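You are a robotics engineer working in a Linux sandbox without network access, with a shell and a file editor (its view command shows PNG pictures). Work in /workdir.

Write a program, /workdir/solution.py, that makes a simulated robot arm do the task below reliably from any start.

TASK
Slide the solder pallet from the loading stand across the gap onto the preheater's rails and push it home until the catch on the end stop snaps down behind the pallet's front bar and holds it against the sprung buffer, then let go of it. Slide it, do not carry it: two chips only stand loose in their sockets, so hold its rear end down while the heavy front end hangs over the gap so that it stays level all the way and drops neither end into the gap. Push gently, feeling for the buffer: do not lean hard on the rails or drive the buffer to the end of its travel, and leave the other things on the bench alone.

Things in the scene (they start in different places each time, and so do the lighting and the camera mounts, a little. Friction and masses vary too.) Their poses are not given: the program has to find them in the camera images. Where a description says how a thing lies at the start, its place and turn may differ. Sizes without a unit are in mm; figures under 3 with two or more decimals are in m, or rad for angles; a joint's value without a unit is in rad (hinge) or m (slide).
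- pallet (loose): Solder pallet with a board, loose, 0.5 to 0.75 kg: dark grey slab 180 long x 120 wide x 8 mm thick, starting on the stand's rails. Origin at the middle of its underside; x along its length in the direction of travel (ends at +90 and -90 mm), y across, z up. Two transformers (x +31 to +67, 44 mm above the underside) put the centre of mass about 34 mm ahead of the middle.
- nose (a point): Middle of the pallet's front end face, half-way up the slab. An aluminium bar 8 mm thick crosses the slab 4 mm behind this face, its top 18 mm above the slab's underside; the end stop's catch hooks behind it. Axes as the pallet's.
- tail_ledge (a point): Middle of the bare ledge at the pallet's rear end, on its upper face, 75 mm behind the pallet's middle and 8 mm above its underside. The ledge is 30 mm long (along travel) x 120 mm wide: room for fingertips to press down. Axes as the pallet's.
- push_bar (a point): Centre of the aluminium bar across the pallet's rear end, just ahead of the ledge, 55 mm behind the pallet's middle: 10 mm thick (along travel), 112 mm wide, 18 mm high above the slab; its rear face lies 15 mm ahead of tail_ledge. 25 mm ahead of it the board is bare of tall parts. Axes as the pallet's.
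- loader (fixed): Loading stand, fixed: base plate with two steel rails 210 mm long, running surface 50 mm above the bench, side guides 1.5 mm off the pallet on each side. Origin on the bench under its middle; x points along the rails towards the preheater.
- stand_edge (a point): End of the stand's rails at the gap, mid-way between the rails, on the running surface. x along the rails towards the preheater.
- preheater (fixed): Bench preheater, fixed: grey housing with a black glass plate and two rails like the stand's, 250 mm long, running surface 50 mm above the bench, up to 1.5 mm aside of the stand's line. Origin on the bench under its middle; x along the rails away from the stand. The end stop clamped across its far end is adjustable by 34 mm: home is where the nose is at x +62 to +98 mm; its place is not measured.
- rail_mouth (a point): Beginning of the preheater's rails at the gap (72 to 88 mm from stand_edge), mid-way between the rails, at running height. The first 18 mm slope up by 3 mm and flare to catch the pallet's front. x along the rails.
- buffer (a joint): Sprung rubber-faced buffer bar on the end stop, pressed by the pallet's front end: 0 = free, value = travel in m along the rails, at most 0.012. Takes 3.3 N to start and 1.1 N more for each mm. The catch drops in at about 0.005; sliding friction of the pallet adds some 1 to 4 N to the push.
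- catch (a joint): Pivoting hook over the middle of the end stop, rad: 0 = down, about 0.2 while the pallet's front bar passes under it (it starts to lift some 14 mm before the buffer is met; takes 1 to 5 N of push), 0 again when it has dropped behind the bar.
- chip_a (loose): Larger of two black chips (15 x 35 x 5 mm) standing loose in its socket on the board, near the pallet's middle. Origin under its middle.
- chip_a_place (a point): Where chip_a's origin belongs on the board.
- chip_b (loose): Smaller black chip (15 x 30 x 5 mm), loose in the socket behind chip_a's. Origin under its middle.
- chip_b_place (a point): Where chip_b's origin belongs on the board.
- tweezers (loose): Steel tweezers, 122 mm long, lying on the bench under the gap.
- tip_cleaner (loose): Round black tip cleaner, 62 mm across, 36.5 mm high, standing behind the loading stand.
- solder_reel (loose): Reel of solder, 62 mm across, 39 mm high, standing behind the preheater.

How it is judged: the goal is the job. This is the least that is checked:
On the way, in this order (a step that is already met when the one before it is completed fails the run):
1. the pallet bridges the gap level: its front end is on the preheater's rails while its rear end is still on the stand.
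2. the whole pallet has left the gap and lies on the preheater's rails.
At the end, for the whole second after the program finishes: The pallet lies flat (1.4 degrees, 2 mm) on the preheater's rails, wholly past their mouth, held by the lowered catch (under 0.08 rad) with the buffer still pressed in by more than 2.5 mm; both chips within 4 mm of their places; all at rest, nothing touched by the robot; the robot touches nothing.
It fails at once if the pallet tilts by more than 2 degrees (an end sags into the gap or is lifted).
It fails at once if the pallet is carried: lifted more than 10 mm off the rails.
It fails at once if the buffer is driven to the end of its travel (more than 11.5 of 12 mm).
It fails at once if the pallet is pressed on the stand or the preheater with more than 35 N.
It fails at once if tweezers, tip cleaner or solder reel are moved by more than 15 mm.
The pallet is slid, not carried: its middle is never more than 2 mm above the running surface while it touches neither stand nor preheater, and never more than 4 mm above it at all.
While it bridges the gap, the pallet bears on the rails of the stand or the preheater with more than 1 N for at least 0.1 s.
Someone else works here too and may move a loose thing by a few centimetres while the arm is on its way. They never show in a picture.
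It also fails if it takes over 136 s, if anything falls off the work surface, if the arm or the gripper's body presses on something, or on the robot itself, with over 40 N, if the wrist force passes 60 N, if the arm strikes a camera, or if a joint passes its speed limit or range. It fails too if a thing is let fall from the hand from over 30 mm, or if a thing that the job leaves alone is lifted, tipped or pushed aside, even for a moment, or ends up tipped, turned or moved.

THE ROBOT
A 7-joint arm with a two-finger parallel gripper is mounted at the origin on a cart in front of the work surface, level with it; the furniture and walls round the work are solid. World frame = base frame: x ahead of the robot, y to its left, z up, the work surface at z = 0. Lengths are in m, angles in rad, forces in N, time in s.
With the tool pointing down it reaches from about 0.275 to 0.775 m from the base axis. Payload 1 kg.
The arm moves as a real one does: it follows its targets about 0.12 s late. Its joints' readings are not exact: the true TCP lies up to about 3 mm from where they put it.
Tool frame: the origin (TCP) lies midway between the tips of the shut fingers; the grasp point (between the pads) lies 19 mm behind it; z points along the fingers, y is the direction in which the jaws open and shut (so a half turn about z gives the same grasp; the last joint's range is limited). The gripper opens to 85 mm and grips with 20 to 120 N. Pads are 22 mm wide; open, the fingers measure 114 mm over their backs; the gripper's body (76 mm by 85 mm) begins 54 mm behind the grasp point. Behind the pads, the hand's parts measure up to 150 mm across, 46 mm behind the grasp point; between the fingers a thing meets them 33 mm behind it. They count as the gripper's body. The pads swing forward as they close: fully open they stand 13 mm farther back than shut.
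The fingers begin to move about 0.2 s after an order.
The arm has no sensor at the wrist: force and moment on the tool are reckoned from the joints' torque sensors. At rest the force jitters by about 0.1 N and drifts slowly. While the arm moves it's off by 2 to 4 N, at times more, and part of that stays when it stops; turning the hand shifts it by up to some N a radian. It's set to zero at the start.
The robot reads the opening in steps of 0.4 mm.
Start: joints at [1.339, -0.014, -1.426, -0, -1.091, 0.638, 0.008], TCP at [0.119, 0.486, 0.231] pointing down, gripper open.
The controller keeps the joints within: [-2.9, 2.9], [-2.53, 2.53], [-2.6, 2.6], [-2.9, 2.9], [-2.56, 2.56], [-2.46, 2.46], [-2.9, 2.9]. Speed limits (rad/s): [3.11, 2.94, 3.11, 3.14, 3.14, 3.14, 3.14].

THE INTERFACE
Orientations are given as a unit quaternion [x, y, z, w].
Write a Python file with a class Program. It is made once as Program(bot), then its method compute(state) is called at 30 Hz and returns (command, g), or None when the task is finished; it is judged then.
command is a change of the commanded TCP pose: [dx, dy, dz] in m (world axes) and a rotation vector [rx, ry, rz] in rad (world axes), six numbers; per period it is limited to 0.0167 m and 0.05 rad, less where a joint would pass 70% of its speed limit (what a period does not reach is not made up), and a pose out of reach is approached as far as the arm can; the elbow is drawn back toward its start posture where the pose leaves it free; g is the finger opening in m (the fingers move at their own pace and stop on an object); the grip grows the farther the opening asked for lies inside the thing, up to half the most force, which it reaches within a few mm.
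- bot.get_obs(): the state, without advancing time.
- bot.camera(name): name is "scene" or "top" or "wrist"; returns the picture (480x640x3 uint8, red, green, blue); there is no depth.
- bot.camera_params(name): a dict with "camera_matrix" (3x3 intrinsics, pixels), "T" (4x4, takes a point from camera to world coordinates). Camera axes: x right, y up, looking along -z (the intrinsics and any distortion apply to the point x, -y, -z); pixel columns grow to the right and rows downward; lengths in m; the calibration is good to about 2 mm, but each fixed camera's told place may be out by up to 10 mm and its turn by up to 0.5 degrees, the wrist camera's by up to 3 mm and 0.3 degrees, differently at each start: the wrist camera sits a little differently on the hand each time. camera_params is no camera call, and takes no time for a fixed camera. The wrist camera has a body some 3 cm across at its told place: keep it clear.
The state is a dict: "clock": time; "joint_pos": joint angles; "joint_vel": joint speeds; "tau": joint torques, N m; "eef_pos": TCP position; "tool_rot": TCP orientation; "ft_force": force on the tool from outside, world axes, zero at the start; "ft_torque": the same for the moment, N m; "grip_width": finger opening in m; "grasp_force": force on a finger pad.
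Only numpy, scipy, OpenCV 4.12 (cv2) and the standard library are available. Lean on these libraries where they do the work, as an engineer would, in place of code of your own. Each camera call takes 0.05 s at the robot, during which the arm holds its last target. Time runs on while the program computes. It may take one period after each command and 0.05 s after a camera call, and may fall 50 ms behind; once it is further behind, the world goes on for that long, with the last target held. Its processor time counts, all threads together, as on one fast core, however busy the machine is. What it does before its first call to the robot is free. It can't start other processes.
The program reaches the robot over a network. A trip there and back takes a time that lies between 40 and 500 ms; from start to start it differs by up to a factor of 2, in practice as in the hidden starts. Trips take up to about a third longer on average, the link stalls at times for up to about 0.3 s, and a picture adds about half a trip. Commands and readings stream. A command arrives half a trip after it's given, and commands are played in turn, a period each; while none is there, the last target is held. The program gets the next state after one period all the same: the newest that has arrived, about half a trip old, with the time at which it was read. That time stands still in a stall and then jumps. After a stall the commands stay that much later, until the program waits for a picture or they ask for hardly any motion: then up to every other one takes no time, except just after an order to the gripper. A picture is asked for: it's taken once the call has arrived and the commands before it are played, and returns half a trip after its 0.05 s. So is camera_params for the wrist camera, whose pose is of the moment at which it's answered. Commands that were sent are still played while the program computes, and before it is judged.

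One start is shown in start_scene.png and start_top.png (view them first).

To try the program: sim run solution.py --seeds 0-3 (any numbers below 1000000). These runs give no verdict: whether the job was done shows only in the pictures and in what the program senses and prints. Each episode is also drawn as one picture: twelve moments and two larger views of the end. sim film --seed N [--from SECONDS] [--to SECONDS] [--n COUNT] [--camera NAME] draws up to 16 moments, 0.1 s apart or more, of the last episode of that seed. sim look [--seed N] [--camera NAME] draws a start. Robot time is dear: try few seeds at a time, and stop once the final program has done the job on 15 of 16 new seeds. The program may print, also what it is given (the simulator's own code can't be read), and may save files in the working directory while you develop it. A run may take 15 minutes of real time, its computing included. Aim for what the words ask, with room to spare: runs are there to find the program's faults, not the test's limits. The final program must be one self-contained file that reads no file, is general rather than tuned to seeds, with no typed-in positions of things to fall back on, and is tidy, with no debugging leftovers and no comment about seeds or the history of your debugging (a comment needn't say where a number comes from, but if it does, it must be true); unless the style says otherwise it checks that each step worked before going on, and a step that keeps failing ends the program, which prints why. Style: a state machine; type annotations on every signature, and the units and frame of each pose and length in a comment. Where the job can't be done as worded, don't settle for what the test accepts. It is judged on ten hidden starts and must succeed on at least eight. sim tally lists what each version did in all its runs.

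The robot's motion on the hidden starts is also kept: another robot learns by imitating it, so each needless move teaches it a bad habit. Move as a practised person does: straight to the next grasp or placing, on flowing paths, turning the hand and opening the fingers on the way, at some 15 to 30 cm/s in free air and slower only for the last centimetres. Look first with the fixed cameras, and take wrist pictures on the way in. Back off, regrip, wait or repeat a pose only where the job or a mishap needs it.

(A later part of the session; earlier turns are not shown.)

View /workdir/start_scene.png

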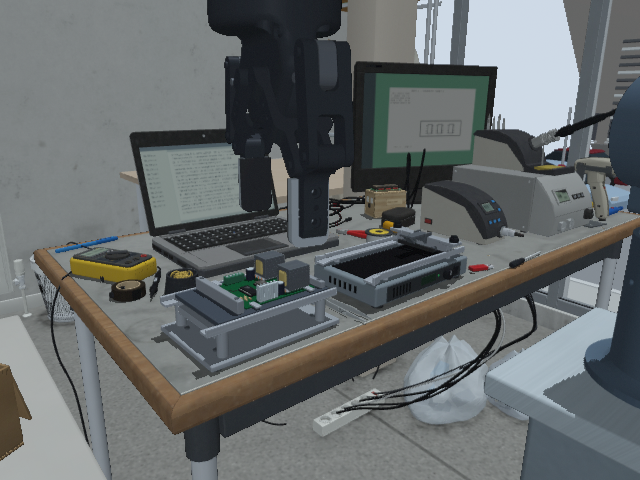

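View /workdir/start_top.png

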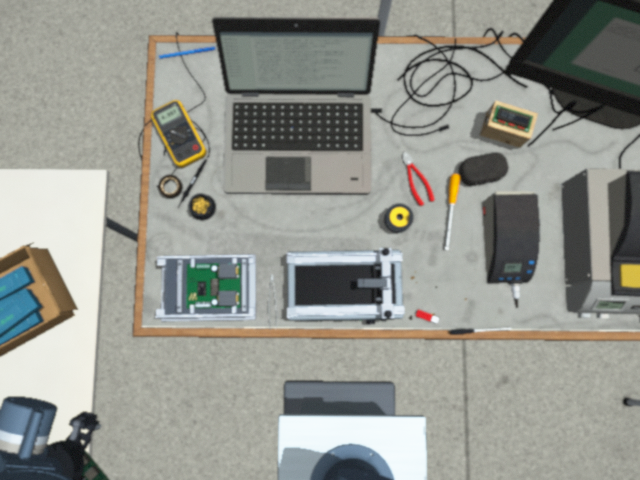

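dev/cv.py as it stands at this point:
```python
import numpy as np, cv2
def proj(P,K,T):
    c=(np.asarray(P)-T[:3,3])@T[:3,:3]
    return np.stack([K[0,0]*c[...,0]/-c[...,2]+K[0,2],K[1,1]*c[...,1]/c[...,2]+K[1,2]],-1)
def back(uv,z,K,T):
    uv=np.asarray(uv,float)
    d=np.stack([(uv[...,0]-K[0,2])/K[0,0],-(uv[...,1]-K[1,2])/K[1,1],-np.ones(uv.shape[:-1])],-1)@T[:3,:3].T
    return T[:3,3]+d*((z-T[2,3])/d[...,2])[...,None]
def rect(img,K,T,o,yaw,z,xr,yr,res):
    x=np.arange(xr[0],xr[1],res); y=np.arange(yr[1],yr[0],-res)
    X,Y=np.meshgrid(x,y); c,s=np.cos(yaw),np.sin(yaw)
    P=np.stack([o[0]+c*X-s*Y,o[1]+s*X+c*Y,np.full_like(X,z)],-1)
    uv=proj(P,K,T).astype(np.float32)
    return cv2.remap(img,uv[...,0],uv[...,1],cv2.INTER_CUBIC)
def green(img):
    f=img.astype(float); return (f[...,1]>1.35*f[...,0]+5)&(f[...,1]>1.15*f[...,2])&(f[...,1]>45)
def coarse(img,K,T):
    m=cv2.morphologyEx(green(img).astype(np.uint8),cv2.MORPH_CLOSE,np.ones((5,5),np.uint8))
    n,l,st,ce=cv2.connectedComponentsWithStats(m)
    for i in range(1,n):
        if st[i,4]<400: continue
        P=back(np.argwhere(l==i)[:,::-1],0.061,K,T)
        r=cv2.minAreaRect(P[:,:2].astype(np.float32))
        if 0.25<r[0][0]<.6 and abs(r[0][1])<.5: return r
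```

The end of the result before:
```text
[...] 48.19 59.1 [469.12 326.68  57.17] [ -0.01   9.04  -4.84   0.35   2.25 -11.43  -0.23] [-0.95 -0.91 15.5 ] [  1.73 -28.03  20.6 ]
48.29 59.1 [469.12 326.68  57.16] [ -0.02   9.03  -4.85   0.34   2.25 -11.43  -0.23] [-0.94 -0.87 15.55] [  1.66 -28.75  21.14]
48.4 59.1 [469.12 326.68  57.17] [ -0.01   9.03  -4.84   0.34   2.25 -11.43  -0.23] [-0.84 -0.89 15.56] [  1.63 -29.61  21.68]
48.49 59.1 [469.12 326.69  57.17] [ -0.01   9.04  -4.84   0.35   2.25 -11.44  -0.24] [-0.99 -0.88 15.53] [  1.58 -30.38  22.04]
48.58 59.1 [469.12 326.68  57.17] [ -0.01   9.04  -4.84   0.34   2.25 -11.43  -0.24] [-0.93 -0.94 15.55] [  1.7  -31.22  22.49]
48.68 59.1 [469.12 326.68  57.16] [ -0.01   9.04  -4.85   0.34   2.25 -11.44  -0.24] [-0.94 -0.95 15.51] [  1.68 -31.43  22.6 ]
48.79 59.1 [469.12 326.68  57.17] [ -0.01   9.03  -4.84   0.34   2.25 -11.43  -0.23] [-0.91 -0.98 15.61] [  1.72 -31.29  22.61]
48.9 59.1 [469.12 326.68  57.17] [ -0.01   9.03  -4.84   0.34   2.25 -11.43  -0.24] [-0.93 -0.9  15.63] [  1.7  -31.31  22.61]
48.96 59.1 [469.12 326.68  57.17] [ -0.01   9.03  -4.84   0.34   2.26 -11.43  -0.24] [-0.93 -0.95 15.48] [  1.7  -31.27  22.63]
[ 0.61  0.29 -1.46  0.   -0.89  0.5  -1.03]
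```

```bash
cd /workdir; cat > dev/v4.py <<'E'
import pickle,glob,cv2,numpy as np
from cv import *
def grid(im,xr,yr,res):
    im=im.copy()
    for x in np.arange(np.ceil(xr[0]*100),xr[1]*100):
        u=int(round((x/100-xr[0])/res)); cv2.line(im,(u,0),(u,8),(255,0,0),1); cv2.putText(im,str(int(x*10)),(u-10,20),0,.33,(255,0,0))
    for y in np.arange(np.ceil(yr[0]*100),yr[1]*100):
        u=int(round((yr[1]-y/100)/res)); cv2.line(im,(0,u),(8,u),(255,0,0),1); cv2.putText(im,str(int(y*10)),(10,u+4),0,.33,(255,0,0))
    return im
log,pics,c,e=pickle.load(open(sorted(glob.glob('d/s*.pkl'))[0],'rb'))
a=np.arctan2(e[1],e[0]); o=[]
for i,z,x0 in [(2,.058,-.16),(3,.058,-.11),(4,.05,.12),(5,.075,.25),(0,.058,-.14),(0,.075,.25)]:
    n,im,p,_,_=pics[i]; xr=(x0,x0+.23); yr=(-.09,.09)
    o.append(grid(rect(im,p['camera_matrix'],p['T'],c,a,z,xr,yr,1/4000)[:720,:920],xr,yr,1/4000))
cv2.imwrite('d/a.png',np.vstack([np.hstack(o[i:i+2]) for i in (0,2,4)])[...,::-1])
E
python3 dev/v4.py
```

View /workdir/d/a.png

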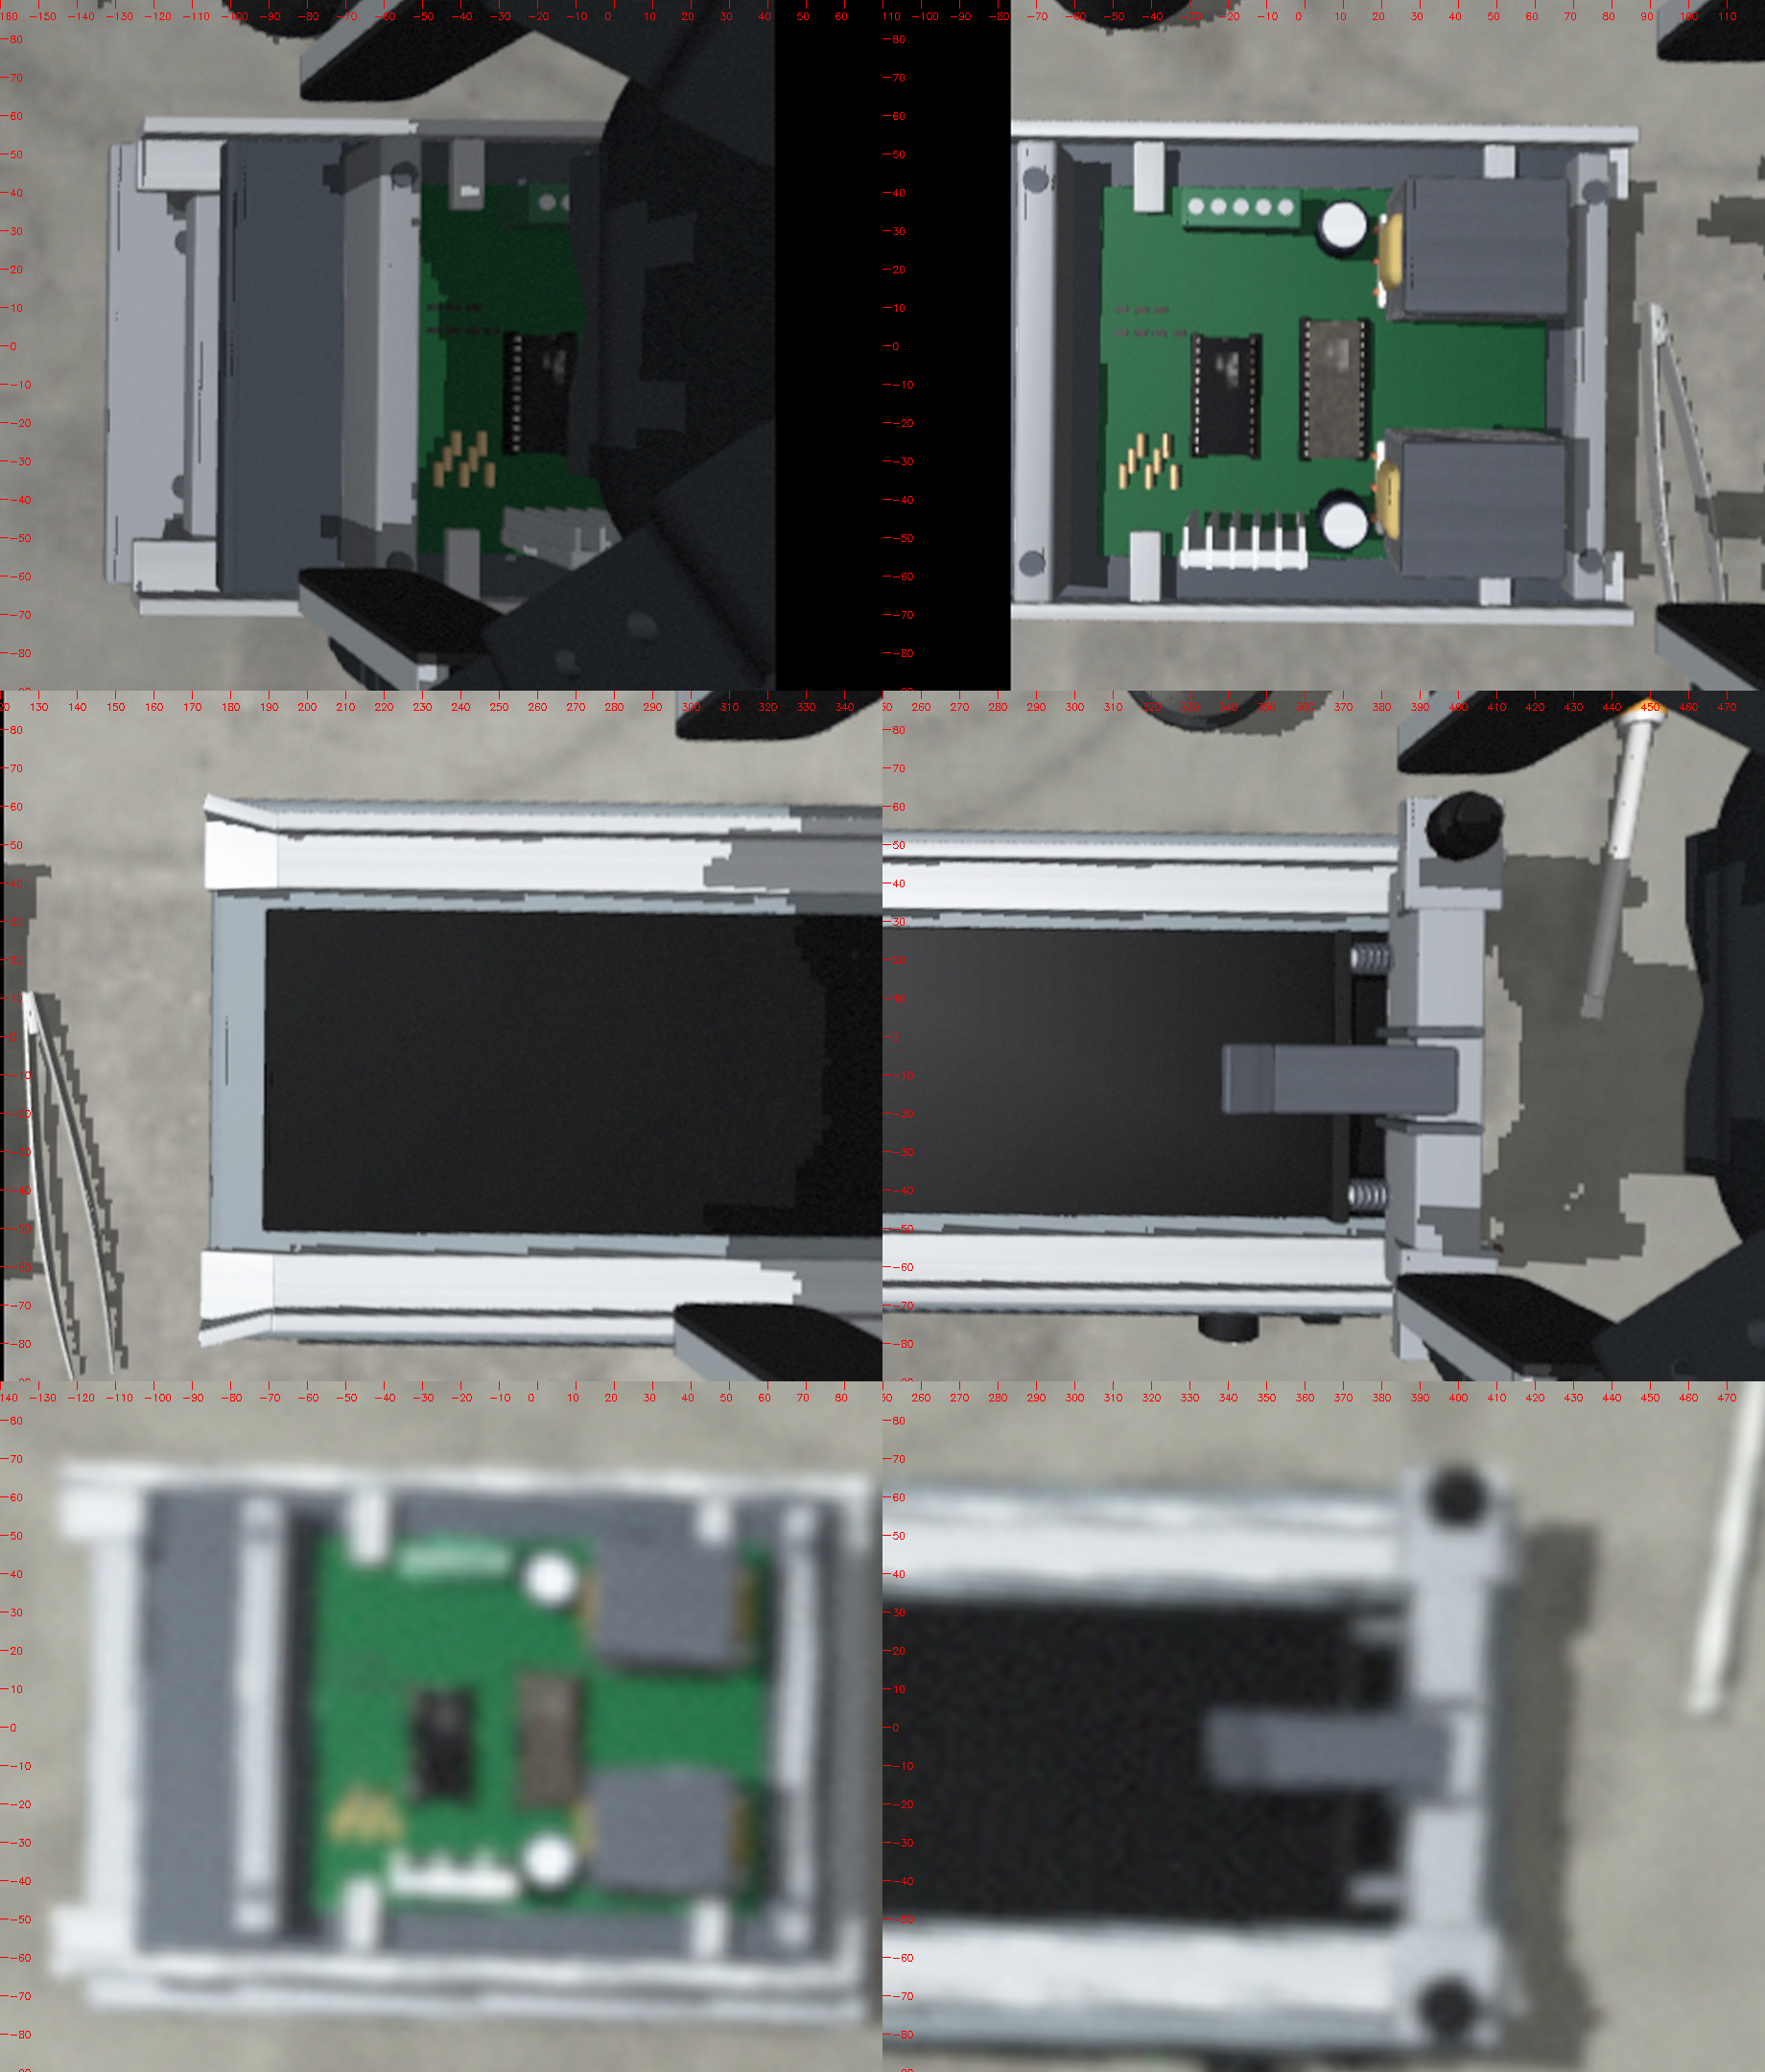

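```bash
cd /workdir; cat > dev/vis.py <<'E'
"""Slide the solder pallet from its stand over the gap and latch it on the preheater.

The shut fingertips stand on the pallet's rear ledge, against its push bar. They hold the
tail down while the nose overhangs, ease off while the pallet bridges the gap, and push on
until the buffer is felt.

Units: m, rad, N, s. Frames:
  world  the robot's base frame, z up from the bench.
  track  origin on the bench under a point of the rails' centre line; s along the rails
         towards the preheater, t to the left of them, z up.
"""
from __future__ import annotations

from dataclasses import dataclass
from enum import Enum, auto
from typing import Any, Callable, Generator

import cv2
import numpy as np
from numpy.typing import ArrayLike, NDArray
from scipy.optimize import minimize
from scipy.spatial.transform import Rotation

Array = NDArray[np.float64]

# Heights above the bench, m.
RAIL_Z = 0.050
LEDGE_Z = 0.058
BOARD_Z = 0.061
BAR_Z = 0.076
GLASS_Z = 0.044
KNOB_Z = 0.085

# Places along the pallet, m from its middle.
TAIL = -0.090
BAR_REAR = -0.060
BAR_FRONT = -0.050
BOARD_MIDDLE = 0.014
MASS_CENTRE = 0.034
NOSE = 0.090

# Lengths along the track, m.
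STAND_LENGTH = 0.210
RAMP_LENGTH = 0.018
MOUTH_TO_GLASS = 0.018
BUFFER_TO_KNOBS = 0.025


class StepFailed(Exception):
    """A step did not have the effect that it should have."""


# ----------------------------------------------------------------------------- vision


@dataclass(frozen=True)
class Track:
    """A frame on the rails' centre line."""

    origin: Array  # world x, y, m
    yaw: float  # direction of travel about world z, rad

    @property
    def axes(self) -> Array:
        """Columns: the track's s, t and z axes in the world."""
        cos, sin = np.cos(self.yaw), np.sin(self.yaw)
        return np.array([[cos, -sin, 0.0], [sin, cos, 0.0], [0.0, 0.0, 1.0]])

    def to_world(self, points: ArrayLike) -> Array:
        """Track points (..., 3) to world points, m."""
        return np.asarray(points) @ self.axes.T + np.append(self.origin, 0.0)

    def from_world(self, points: ArrayLike) -> Array:
        """World points (..., 3) to track points, m."""
        return (np.asarray(points) - np.append(self.origin, 0.0)) @ self.axes

    def moved(self, s: float = 0.0, t: float = 0.0, turn: float = 0.0) -> Track:
        """This frame shifted along its own axes (m) and then turned (rad)."""
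        return Track(self.to_world([s, t, 0.0])[:2], self.yaw + turn)


def edge(start: tuple[float, float], end: tuple[float, float], z: float,
         bright: tuple[float, float]) -> Array:
    """Samples of a straight edge. Rows: s, t, z (m, the part's frame), way to the bright side."""
    count = max(4, int(np.hypot(*np.subtract(end, start)) / 0.003))
    return np.hstack([np.linspace((*start, z), (*end, z), count), np.tile((*bright, 0.0), (count, 1))])


def dark_disc(t: float, z: float, radius: float) -> Array:
    """Samples, as in edge(), of the rim of a dark disc at s = 0."""
    angles = np.linspace(0.0, 2 * np.pi, 16, endpoint=False)
    outward = np.stack([np.cos(angles), np.sin(angles), np.zeros_like(angles)], axis=1)
    return np.hstack([(0.0, t, z) + radius * outward, outward])


def both_sides(*edges: Array) -> Array:
    """The edges together with their mirror images across the centre line."""
    left = np.vstack(edges)
    return np.vstack([left, left * (1, -1, 1, 1, -1, 1)])


# Edge models. Origins: the pallet's middle, the stand's edge at the gap, the near edge of
# the preheater's glass, and midway between the end stop's two knobs.
PALLET_FROM_ABOVE = both_sides(
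    edge((TAIL, 0.002), (TAIL, 0.058), LEDGE_Z, (-1, 0)),
    edge((BAR_REAR, 0.002), (BAR_REAR, 0.054), BAR_Z, (1, 0)),
    edge((BAR_FRONT, 0.002), (BAR_FRONT, 0.054), BAR_Z, (-1, 0)))
PALLET_FROM_BEHIND = both_sides(
    edge((TAIL, 0.018), (TAIL, 0.058), RAIL_Z, (-1, 0)),
    edge((TAIL, 0.020), (TAIL, 0.056), RAIL_Z, (-1, 0)),
    edge((BAR_REAR, 0.024), (BAR_REAR, 0.054), LEDGE_Z, (1, 0)))
STAND_REAR = both_sides(
    edge((-STAND_LENGTH, 0.058), (-STAND_LENGTH, 0.064), RAIL_Z, (1, 0)))
STAND_ENDS = np.vstack([STAND_REAR, both_sides(
    edge((-STAND_LENGTH, 0.050), (-STAND_LENGTH, 0.058), RAIL_Z, (1, 0)),
    edge((0.0, 0.056), (0.0, 0.064), RAIL_Z, (-1, 0)))])
GUIDES = both_sides(
    edge((TAIL + 0.002, 0.0615), (BAR_REAR, 0.0615), LEDGE_Z, (0, 1)),
    edge((TAIL - 0.005, 0.0645), (BAR_REAR, 0.0645), LEDGE_Z, (0, -1)))
GLASS_EDGE = both_sides(edge((0.0, 0.002), (0.0, 0.038), GLASS_Z, (-1, 0)))
KNOBS = both_sides(dark_disc(0.066, KNOB_Z, 0.0075))
# Long edges of the slab and of the glass, from the middle of a pallet on the stand.
TRACK_SIDES = both_sides(
    edge((-0.085, 0.061), (0.075, 0.061), LEDGE_Z, (0, 1)),
    edge((0.230, 0.044), (0.340, 0.044), GLASS_Z, (0, 1)))


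class View:
    """A picture together with its camera, in which edge models can be located."""

    def __init__(self, rgb: NDArray[np.uint8], matrix: Array, pose: Array, reach: float) -> None:
        """pose: camera to world, m. reach: how far from an edge its sides are compared, m."""
        self.rgb, self.matrix, self.pose, self.reach = rgb, matrix, pose, reach
        grey = cv2.cvtColor(rgb, cv2.COLOR_RGB2GRAY).astype(np.float32)
        self.shade = np.log(cv2.GaussianBlur(grey, (0, 0), 0.8) + 20.0)

    def project(self, points: Array) -> Array:
        """World points (..., 3), m, to pixels."""
        local = (points - self.pose[:3, 3]) @ self.pose[:3, :3] * (1, -1, -1)
        return (local / local[..., 2:]) @ self.matrix[:2].T

    def on_plane(self, pixels: Array, z: float) -> Array:
        """Pixels (n, 2) to the world points, m, that they show at height z."""
        rays = np.c_[pixels, np.ones(len(pixels))] @ np.linalg.inv(self.matrix).T
        rays = rays * (1, -1, -1) @ self.pose[:3, :3].T
        return self.pose[:3, 3] + rays * (z - self.pose[2, 3]) / rays[:, 2:]

    def contrast(self, model: Array, frames: list[Track]) -> Array:
        """Mean step in log brightness across the model's edges, for each frame it is put in."""
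        step = self.reach * model[:, 3:]
        sides = np.vstack([model[:, :3] + step, model[:, :3] - step])
        pixels = self.project(np.array([frame.to_world(sides) for frame in frames]))
        shade = cv2.remap(self.shade, pixels.astype(np.float32), None, cv2.INTER_LINEAR,
                          borderMode=cv2.BORDER_REPLICATE)
        bright, dark = np.split(shade, 2, axis=1)
        return np.tanh(bright - dark).mean(axis=1)

    def find_along(self, name: str, model: Array, track: Track, first: float, last: float,
                   least: float) -> float:
        """The s, m, between first and last at which the model fits best."""
        places = np.arange(first, last, self.reach / 5)
        scores = self.contrast(model, [track.moved(s) for s in places])
        best = int(scores.argmax())
        if DBG: print(name, round(places[best]*1000,1), scores[best].round(2), 'second', scores[abs(places-places[best])>.005].max().round(2))
        if scores[best] < least or best in (0, len(places) - 1):
            raise StepFailed(f"{name} not found (contrast {scores[best]:.2f})")
        return float(places[best])

    def align(self, model: Array, guesses: list[Track]) -> tuple[Track, float]:
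        """Shift sideways and turn the best guess onto the model's edges; also the contrast."""
        guess = guesses[int(self.contrast(model, guesses).argmax())]
        fit = minimize(lambda x: -self.contrast(model, [guess.moved(0.0, *x)])[0], np.zeros(2),
                       method="Nelder-Mead",
                       options={"initial_simplex": [[0, 0], [0.001, 0], [0, 0.008]],
                                "xatol": 1e-4, "fatol": 1e-3})
        if DBG: print('align', -fit.fun, fit.x)
        return guess.moved(0.0, *fit.x), -fit.fun


@dataclass(frozen=True)
class Layout:
    """Where things are. The track's origin is under the stand's edge; the rest is s, m."""

    track: Track
    pallet: float  # the pallet's middle
    mouth: float  # beginning of the preheater's rails
    buffer: float  # face of the free buffer


def board_frames(view: View) -> list[Track]:
    """A frame at the middle of each green patch of the board's size, s along its length."""
    red, green, blue = cv2.split(view.rgb.astype(np.float32))
    mask = ((green > 1.3 * red + 5) & (green > 1.12 * blue)).astype(np.uint8)
    mask = cv2.morphologyEx(mask, cv2.MORPH_CLOSE, np.ones((5, 5), np.uint8))
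    frames = []
    for contour in cv2.findContours(mask, cv2.RETR_EXTERNAL, cv2.CHAIN_APPROX_SIMPLE)[0]:
        outline = view.on_plane(contour[:, 0].astype(float), BOARD_Z)[:, :2]
        middle, sides, degrees = cv2.minAreaRect(outline.astype(np.float32))
        if 0.075 < min(sides) and max(sides) < 0.135:
            frames.append(Track(np.array(middle), np.radians(degrees + 90 * (sides[0] < sides[1]))))
    return frames


def survey(view: View) -> Layout:
    """Find the track and the things on it in the top camera's picture."""
    guesses = [board.moved(turn=way + turn).moved(-BOARD_MIDDLE, t)
               for board in board_frames(view) for way in (0.0, np.pi)
               for turn in np.arange(-0.12, 0.121, 0.008) for t in np.arange(-0.006, 0.0061, 0.002)]
    if not guesses:
        raise StepFailed("the pallet's board is not in the top picture")
    track, contrast = view.align(TRACK_SIDES, guesses)
    if contrast < 0.15:
        raise StepFailed(f"the rails are not in the top picture (contrast {contrast:.2f})")
    pallet = view.find_along("pallet", PALLET_FROM_ABOVE, track, -0.025, 0.025, 0.12)
    stand = view.find_along("stand", STAND_ENDS, track, pallet + 0.050, pallet + 0.160, 0.03)
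    track = track.moved(stand)
    mouth = view.find_along("preheater", GLASS_EDGE, track, 0.075, 0.120, 0.15) - MOUTH_TO_GLASS
    knobs = view.find_along("end stop", KNOBS, track, mouth + 0.195, mouth + 0.255, 0.15)
    return Layout(track, pallet - stand, mouth, knobs - BUFFER_TO_KNOBS)


def refine(view: View, seen: Layout) -> Layout:
    """Correct the layout with a wrist picture of the pallet's tail, which may have been moved."""
    tail = seen.track.moved(seen.pallet)
    sideways = [tail.moved(t=t) for t in np.arange(-0.028, 0.028, 0.0005)]
    centred = sideways[int(view.contrast(GUIDES, sideways).argmax())]
    pallet = view.find_along("pallet's tail", PALLET_FROM_BEHIND, centred, -0.060, 0.060, 0.12)
    fitted, contrast = view.align(GUIDES, [centred.moved(pallet)])
    if contrast < 0.1:
        raise StepFailed(f"the stand's guides are not in the wrist picture (contrast {contrast:.2f})")
    if DBG: print('dyaw', np.degrees(fitted.yaw-seen.track.yaw))
    track = Track(fitted.moved(TAIL + 0.015).origin, seen.track.yaw).moved(-TAIL - 0.015)
    expected = -seen.pallet - pallet
    stand = view.find_along("stand's rear end", STAND_REAR, track, expected - 0.025, expected + 0.025, 0.03)
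    return Layout(track.moved(stand), -stand, seen.mouth, seen.buffer)
DBG=True
E
cat > dev/t.py <<'E'
import pickle,glob,time,sys
from vis import *
def draw(v,items):
    im=cv2.resize(v.rgb,None,fx=3,fy=3,interpolation=cv2.INTER_CUBIC)
    for m,f in items:
        for p in v.project(f.to_world(m[:,:3])): cv2.circle(im,tuple(np.round(p*3+1).astype(int)),1,(255,0,0),-1)
    return im
o=[];w=[]
for f in sorted(glob.glob('d/[ps]*.pkl')):
    d=pickle.load(open(f,'rb')); print(f)
    im,p=(d['top'],d['top_p']) if isinstance(d,dict) else d[1][0][1:3]
    t=time.time(); v=View(im,p['camera_matrix'],p['T'],.0025); L=survey(v); print(L,time.time()-t); T=L.track
    o.append(draw(v,[(PALLET_FROM_ABOVE,T.moved(L.pallet)),(TRACK_SIDES,T.moved(L.pallet)),(STAND_ENDS,T),(GLASS_EDGE,T.moved(L.mouth+.018)),(KNOBS,T.moved(L.buffer+.025))])[620:1020,480:1380])
    if not isinstance(d,dict):
        for i in (2,6):
            im,p=d[1][i][1:3]; t=time.time(); v=View(im,p['camera_matrix'],p['T'],.001); M=refine(v,L); print(M,time.time()-t); T=M.track
            w.append(draw(v,[(PALLET_FROM_BEHIND,T.moved(M.pallet)),(GUIDES,T.moved(M.pallet)),(STAND_REAR,T)])[600:1100,500:1400])
cv2.imwrite('d/a.png',np.vstack([np.hstack(o[i:i+2]) for i in (0,2)]+[np.hstack(w[i:i+2]) for i in (0,2)])[...,::-1])
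E
python3 dev/t.py
```

View /workdir/d/a.png

```text
d/p1799224887.506.pkl
align 0.31073975563049316 [0.00073792 0.00058362]
pallet -1.0 0.27 second 0.04
stand 102.5 0.19 second 0.07
preheater 90.0 0.43 second 0.18
end stop 306.5 0.47 second 0.21
Layout(track=Track(origin=array([0.48486187, 0.15758125]), yaw=np.float64(4.726714733801829)), pallet=-0.10350000000000004, mouth=0.07200000000000001, buffer=0.28150000000000003) 0.038207054138183594
d/p1799224887.707.pkl
align 0.40351438522338867 [-0.00011351 -0.00166425]
pallet 0.5 0.37 second 0.12
stand 99.0 0.19 second 0.09
preheater 103.0 0.6 second 0.28
end stop 312.5 0.52 second 0.28
Layout(track=Track(origin=array([0.49675268, 0.18166324]), yaw=np.float64(4.726681855129127)), pallet=-0.09850000000000003, mouth=0.08500000000000002, buffer=0.28750000000000003) 0.03633594512939453
d/p1799224888.024.pkl
align 0.37687045335769653 [-0.00041168 -0.00205176]
pallet -0.5 0.33 second 0.09
stand 95.5 0.23 second 0.09
preheater 101.5 0.53 second 0.23
end stop 311.5 0.53 second 0.27
Layout(track=Track(origin=array([0.49150528, 0.19354826]), yaw=np.float64(4.6313780970319)), pallet=-0.09600000000000003, mouth=0.08350000000000002, buffer=0.28650000000000003) 0.037088871002197266
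d/p1799224888.427.pkl
align 0.375798761844635 [8.25195313e-05 1.40820313e-03]
pallet -1.0 0.32 second 0.09
stand 97.0 0.13 second 0.09
preheater 98.0 0.57 second 0.26
end stop 304.5 0.54 second 0.25
Layout(track=Track(origin=array([0.47880011, 0.14799352]), yaw=np.float64(4.764439642577988)), pallet=-0.09800000000000003, mouth=0.08000000000000002, buffer=0.2795) 0.0362238883972168
d/s1799225054.538.pkl
align 0.40351438522338867 [-0.00011351 -0.00166425]
pallet 0.5 0.37 second 0.12
stand 99.0 0.19 second 0.09
preheater 103.0 0.6 second 0.28
end stop 312.5 0.52 second 0.28
Layout(track=Track(origin=array([0.49675268, 0.18166324]), yaw=np.float64(4.726681855129127)), pallet=-0.09850000000000003, mouth=0.08500000000000002, buffer=0.28750000000000003) 0.03977560997009277
pallet's tail 3.6 0.54 second 0.38
align 0.3380318284034729 [-0.00121155 -0.01384599]
dyaw -0.7933169644736755
stand's rear end 100.1 0.1 second 0.04
Layout(track=Track(origin=array([0.48915476, 0.17634692]), yaw=np.float64(4.726681855129127)), pallet=-0.10010000000000127, mouth=0.08500000000000002, buffer=0.28750000000000003) 0.024609804153442383
pallet's tail 3.0 0.51 second 0.31
align 0.3690950274467468 [0.00050849 0.00734609]
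dyaw 0.42089993009183635
stand's rear end 99.7 0.11 second 0.05
Layout(track=Track(origin=array([0.48927105, 0.17735385]), yaw=np.float64(4.726681855129127)), pallet=-0.09970000000000126, mouth=0.08500000000000002, buffer=0.28750000000000003) 0.025730609893798828
d/s1799225058.042.pkl
align 0.375798761844635 [8.25195313e-05 1.40820313e-03]
pallet -1.0 0.32 second 0.09
stand 97.0 0.13 second 0.09
preheater 98.0 0.57 second 0.26
end stop 304.5 0.54 second 0.25
Layout(track=Track(origin=array([0.47880011, 0.14799352]), yaw=np.float64(4.764439642577988)), pallet=-0.09800000000000003, mouth=0.08000000000000002, buffer=0.2795) 0.03692293167114258
pallet's tail 11.8 0.41 second 0.18
align 0.2227364480495453 [0.00036568 0.00224944]
dyaw 0.1288835932606488
stand's rear end 99.4 0.07 second 0.04
Layout(track=Track(origin=array([0.48417749, 0.13505558]), yaw=np.float64(4.764439642577988)), pallet=-0.09940000000000024, mouth=0.08000000000000002, buffer=0.2795) 0.02305912971496582
pallet's tail 11.2 0.37 second 0.17
align 0.33141541481018066 [0.001487   0.01922867]
dyaw 1.1017216981805487
stand's rear end 111.6 0.07 second 0.07
Traceback (most recent call last):
  File "/workdir/dev/t.py", line 16, in <module>
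    im,p=d[1][i][1:3]; t=time.time(); v=View(im,p['camera_matrix'],p['T'],.001); M=refine(v,L); print(M,time.time()-t); T=M.track
                                                                                   ~~~~~~^^^^^
  File "/workdir/dev/vis.py", line 234, in refine
    stand = view.find_along("stand's rear end", STAND_REAR, track, expected - 0.025, expected + 0.025, 0.03)
  File "/workdir/dev/vis.py", line 166, in find_along
    raise StepFailed(f"{name} not found (contrast {scores[best]:.2f})")
vis.StepFailed: stand's rear end not found (contrast 0.07)
```

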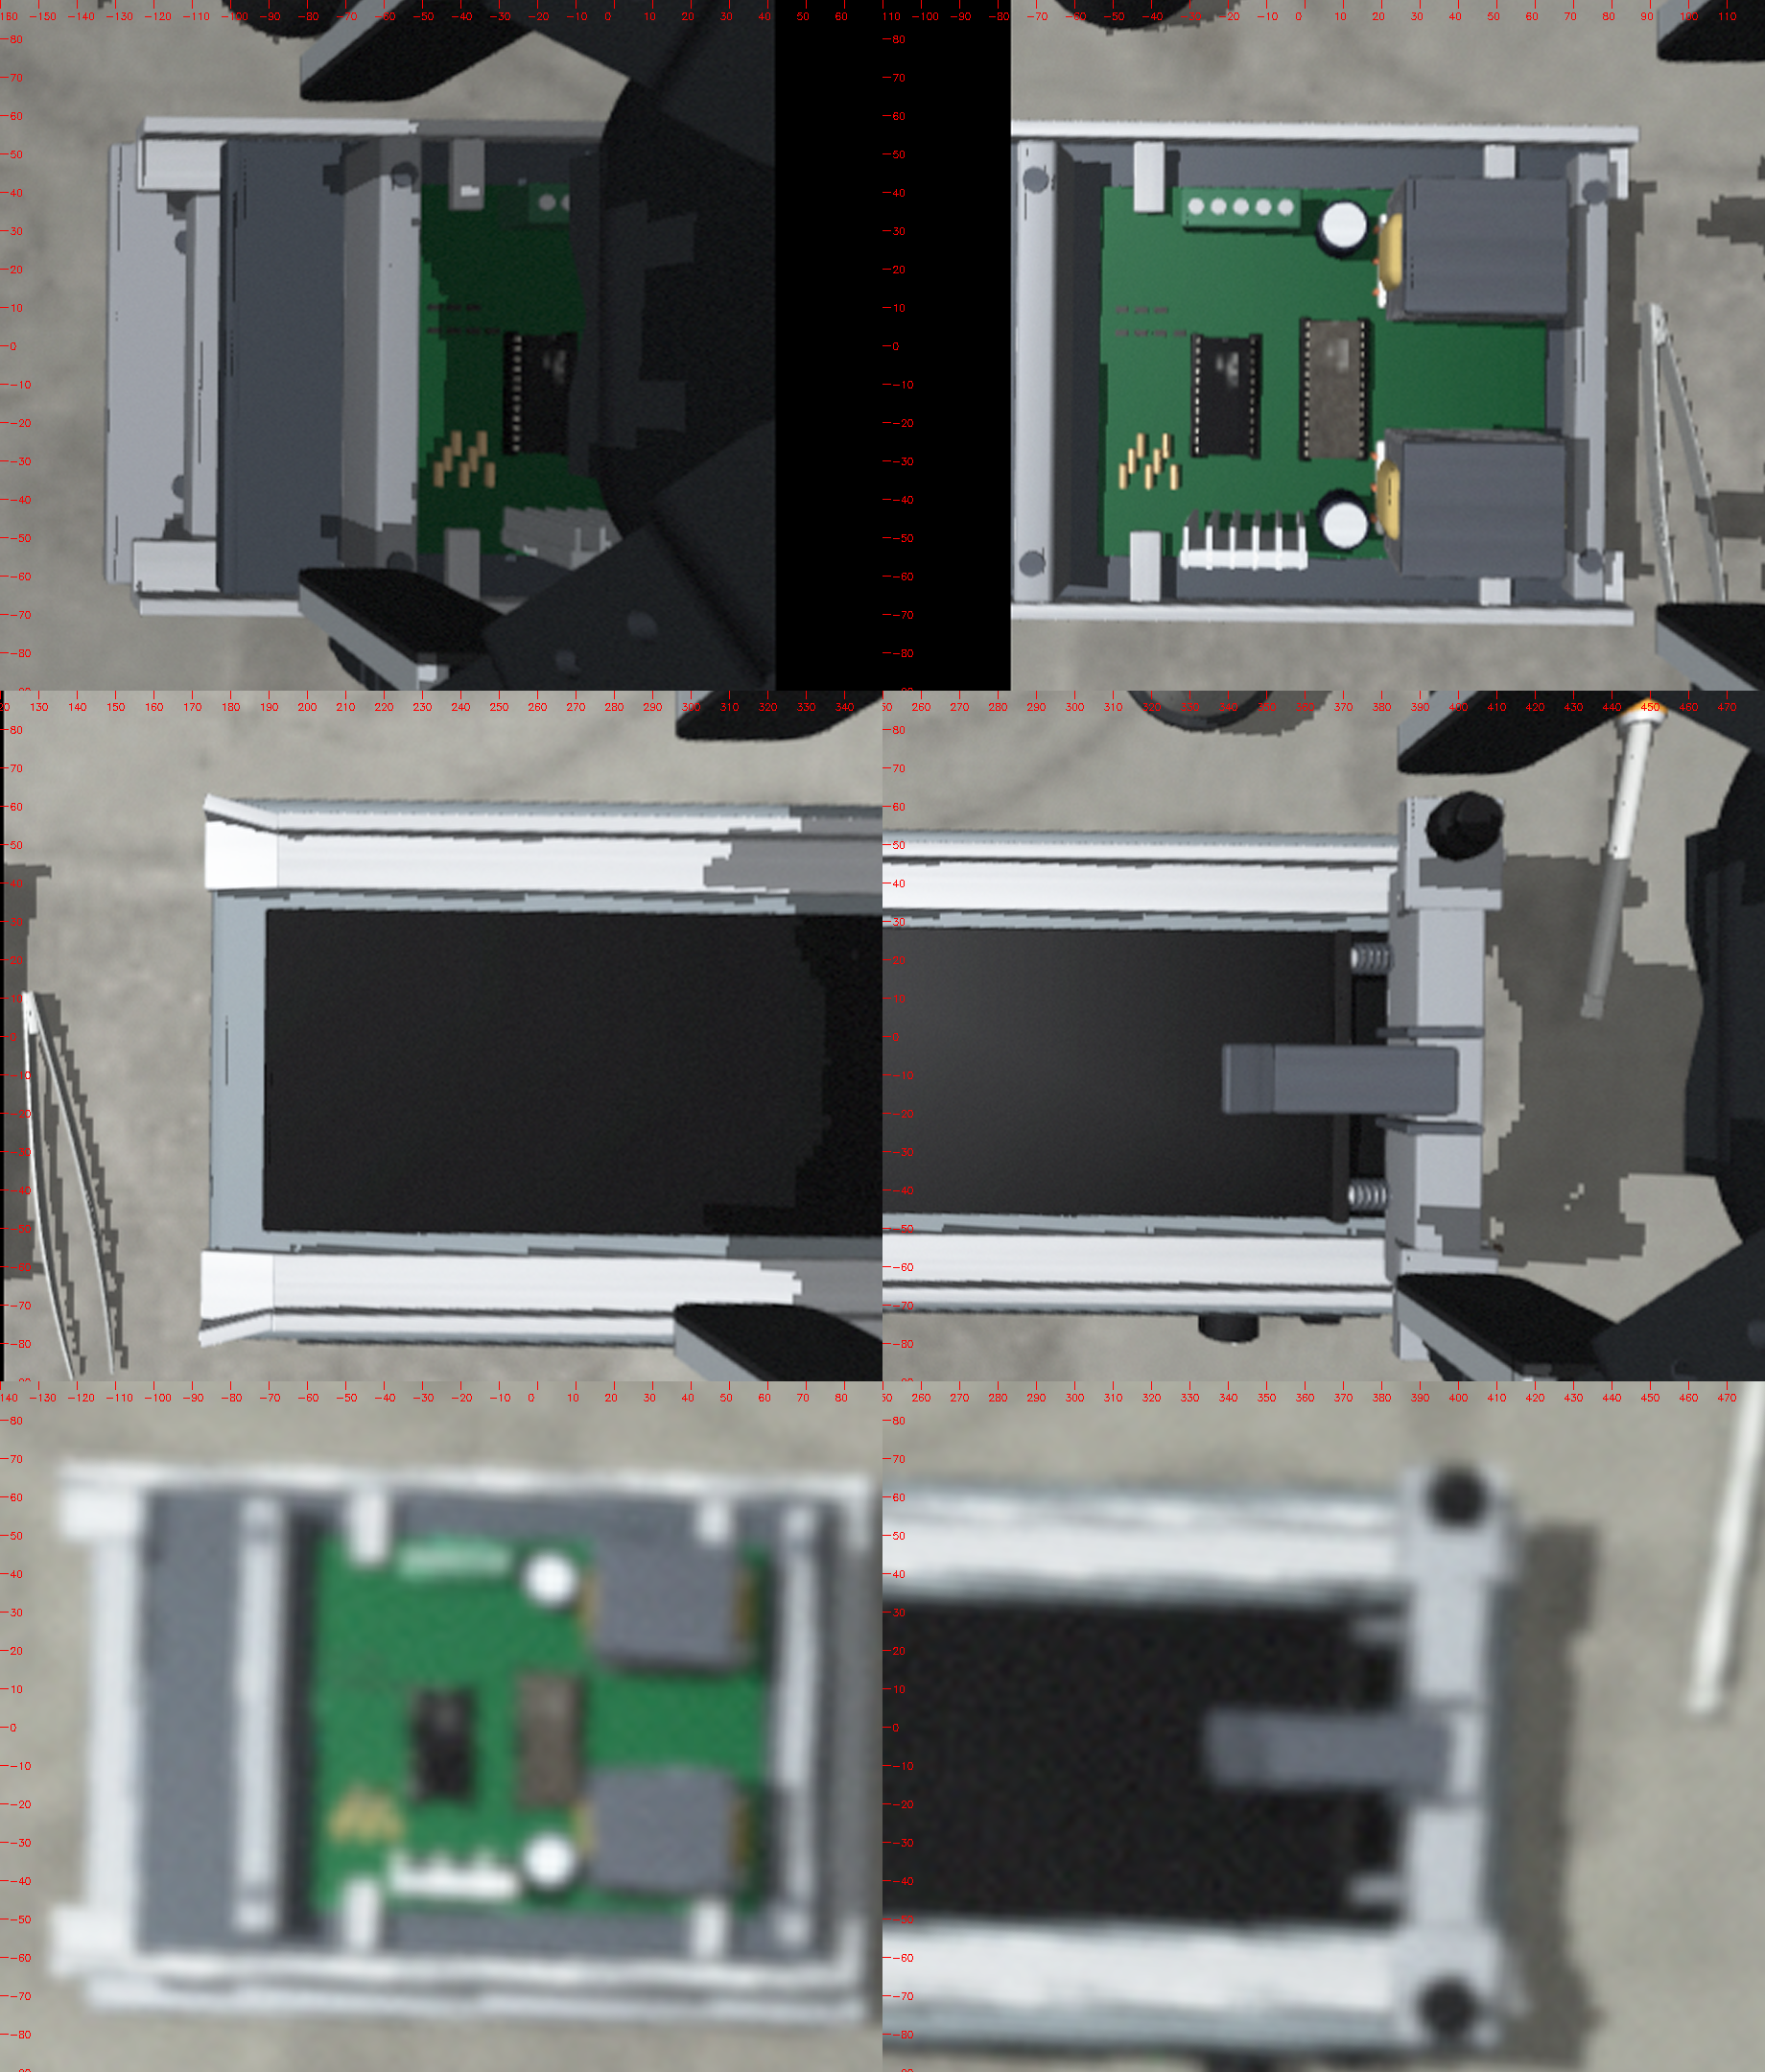

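```bash
cd /workdir; cat > dev/v5.py <<'E'
import pickle,glob,cv2,numpy as np
o=[]
def blue(im):
    f=cv2.GaussianBlur(im.astype(np.float32),(0,0),.8)+20
    b=np.log(f[...,2]/(0.5*f[...,0]+.5*f[...,1])); return cv2.cvtColor(np.clip(128+b*900,0,255).astype(np.uint8),cv2.COLOR_GRAY2RGB)
for f in sorted(glob.glob('d/s*.pkl')):
    d=pickle.load(open(f,'rb')); im=d[1][6][1][170:400,150:480]; t=d[1][0][1][200:338,170:368]
    o.append(np.hstack([cv2.resize(x,(495,345)) for x in (im,blue(im),t,blue(t))]))
cv2.imwrite('d/a.png',np.vstack(o)[...,::-1])
E
python3 dev/v5.py
```

View /workdir/d/a.png

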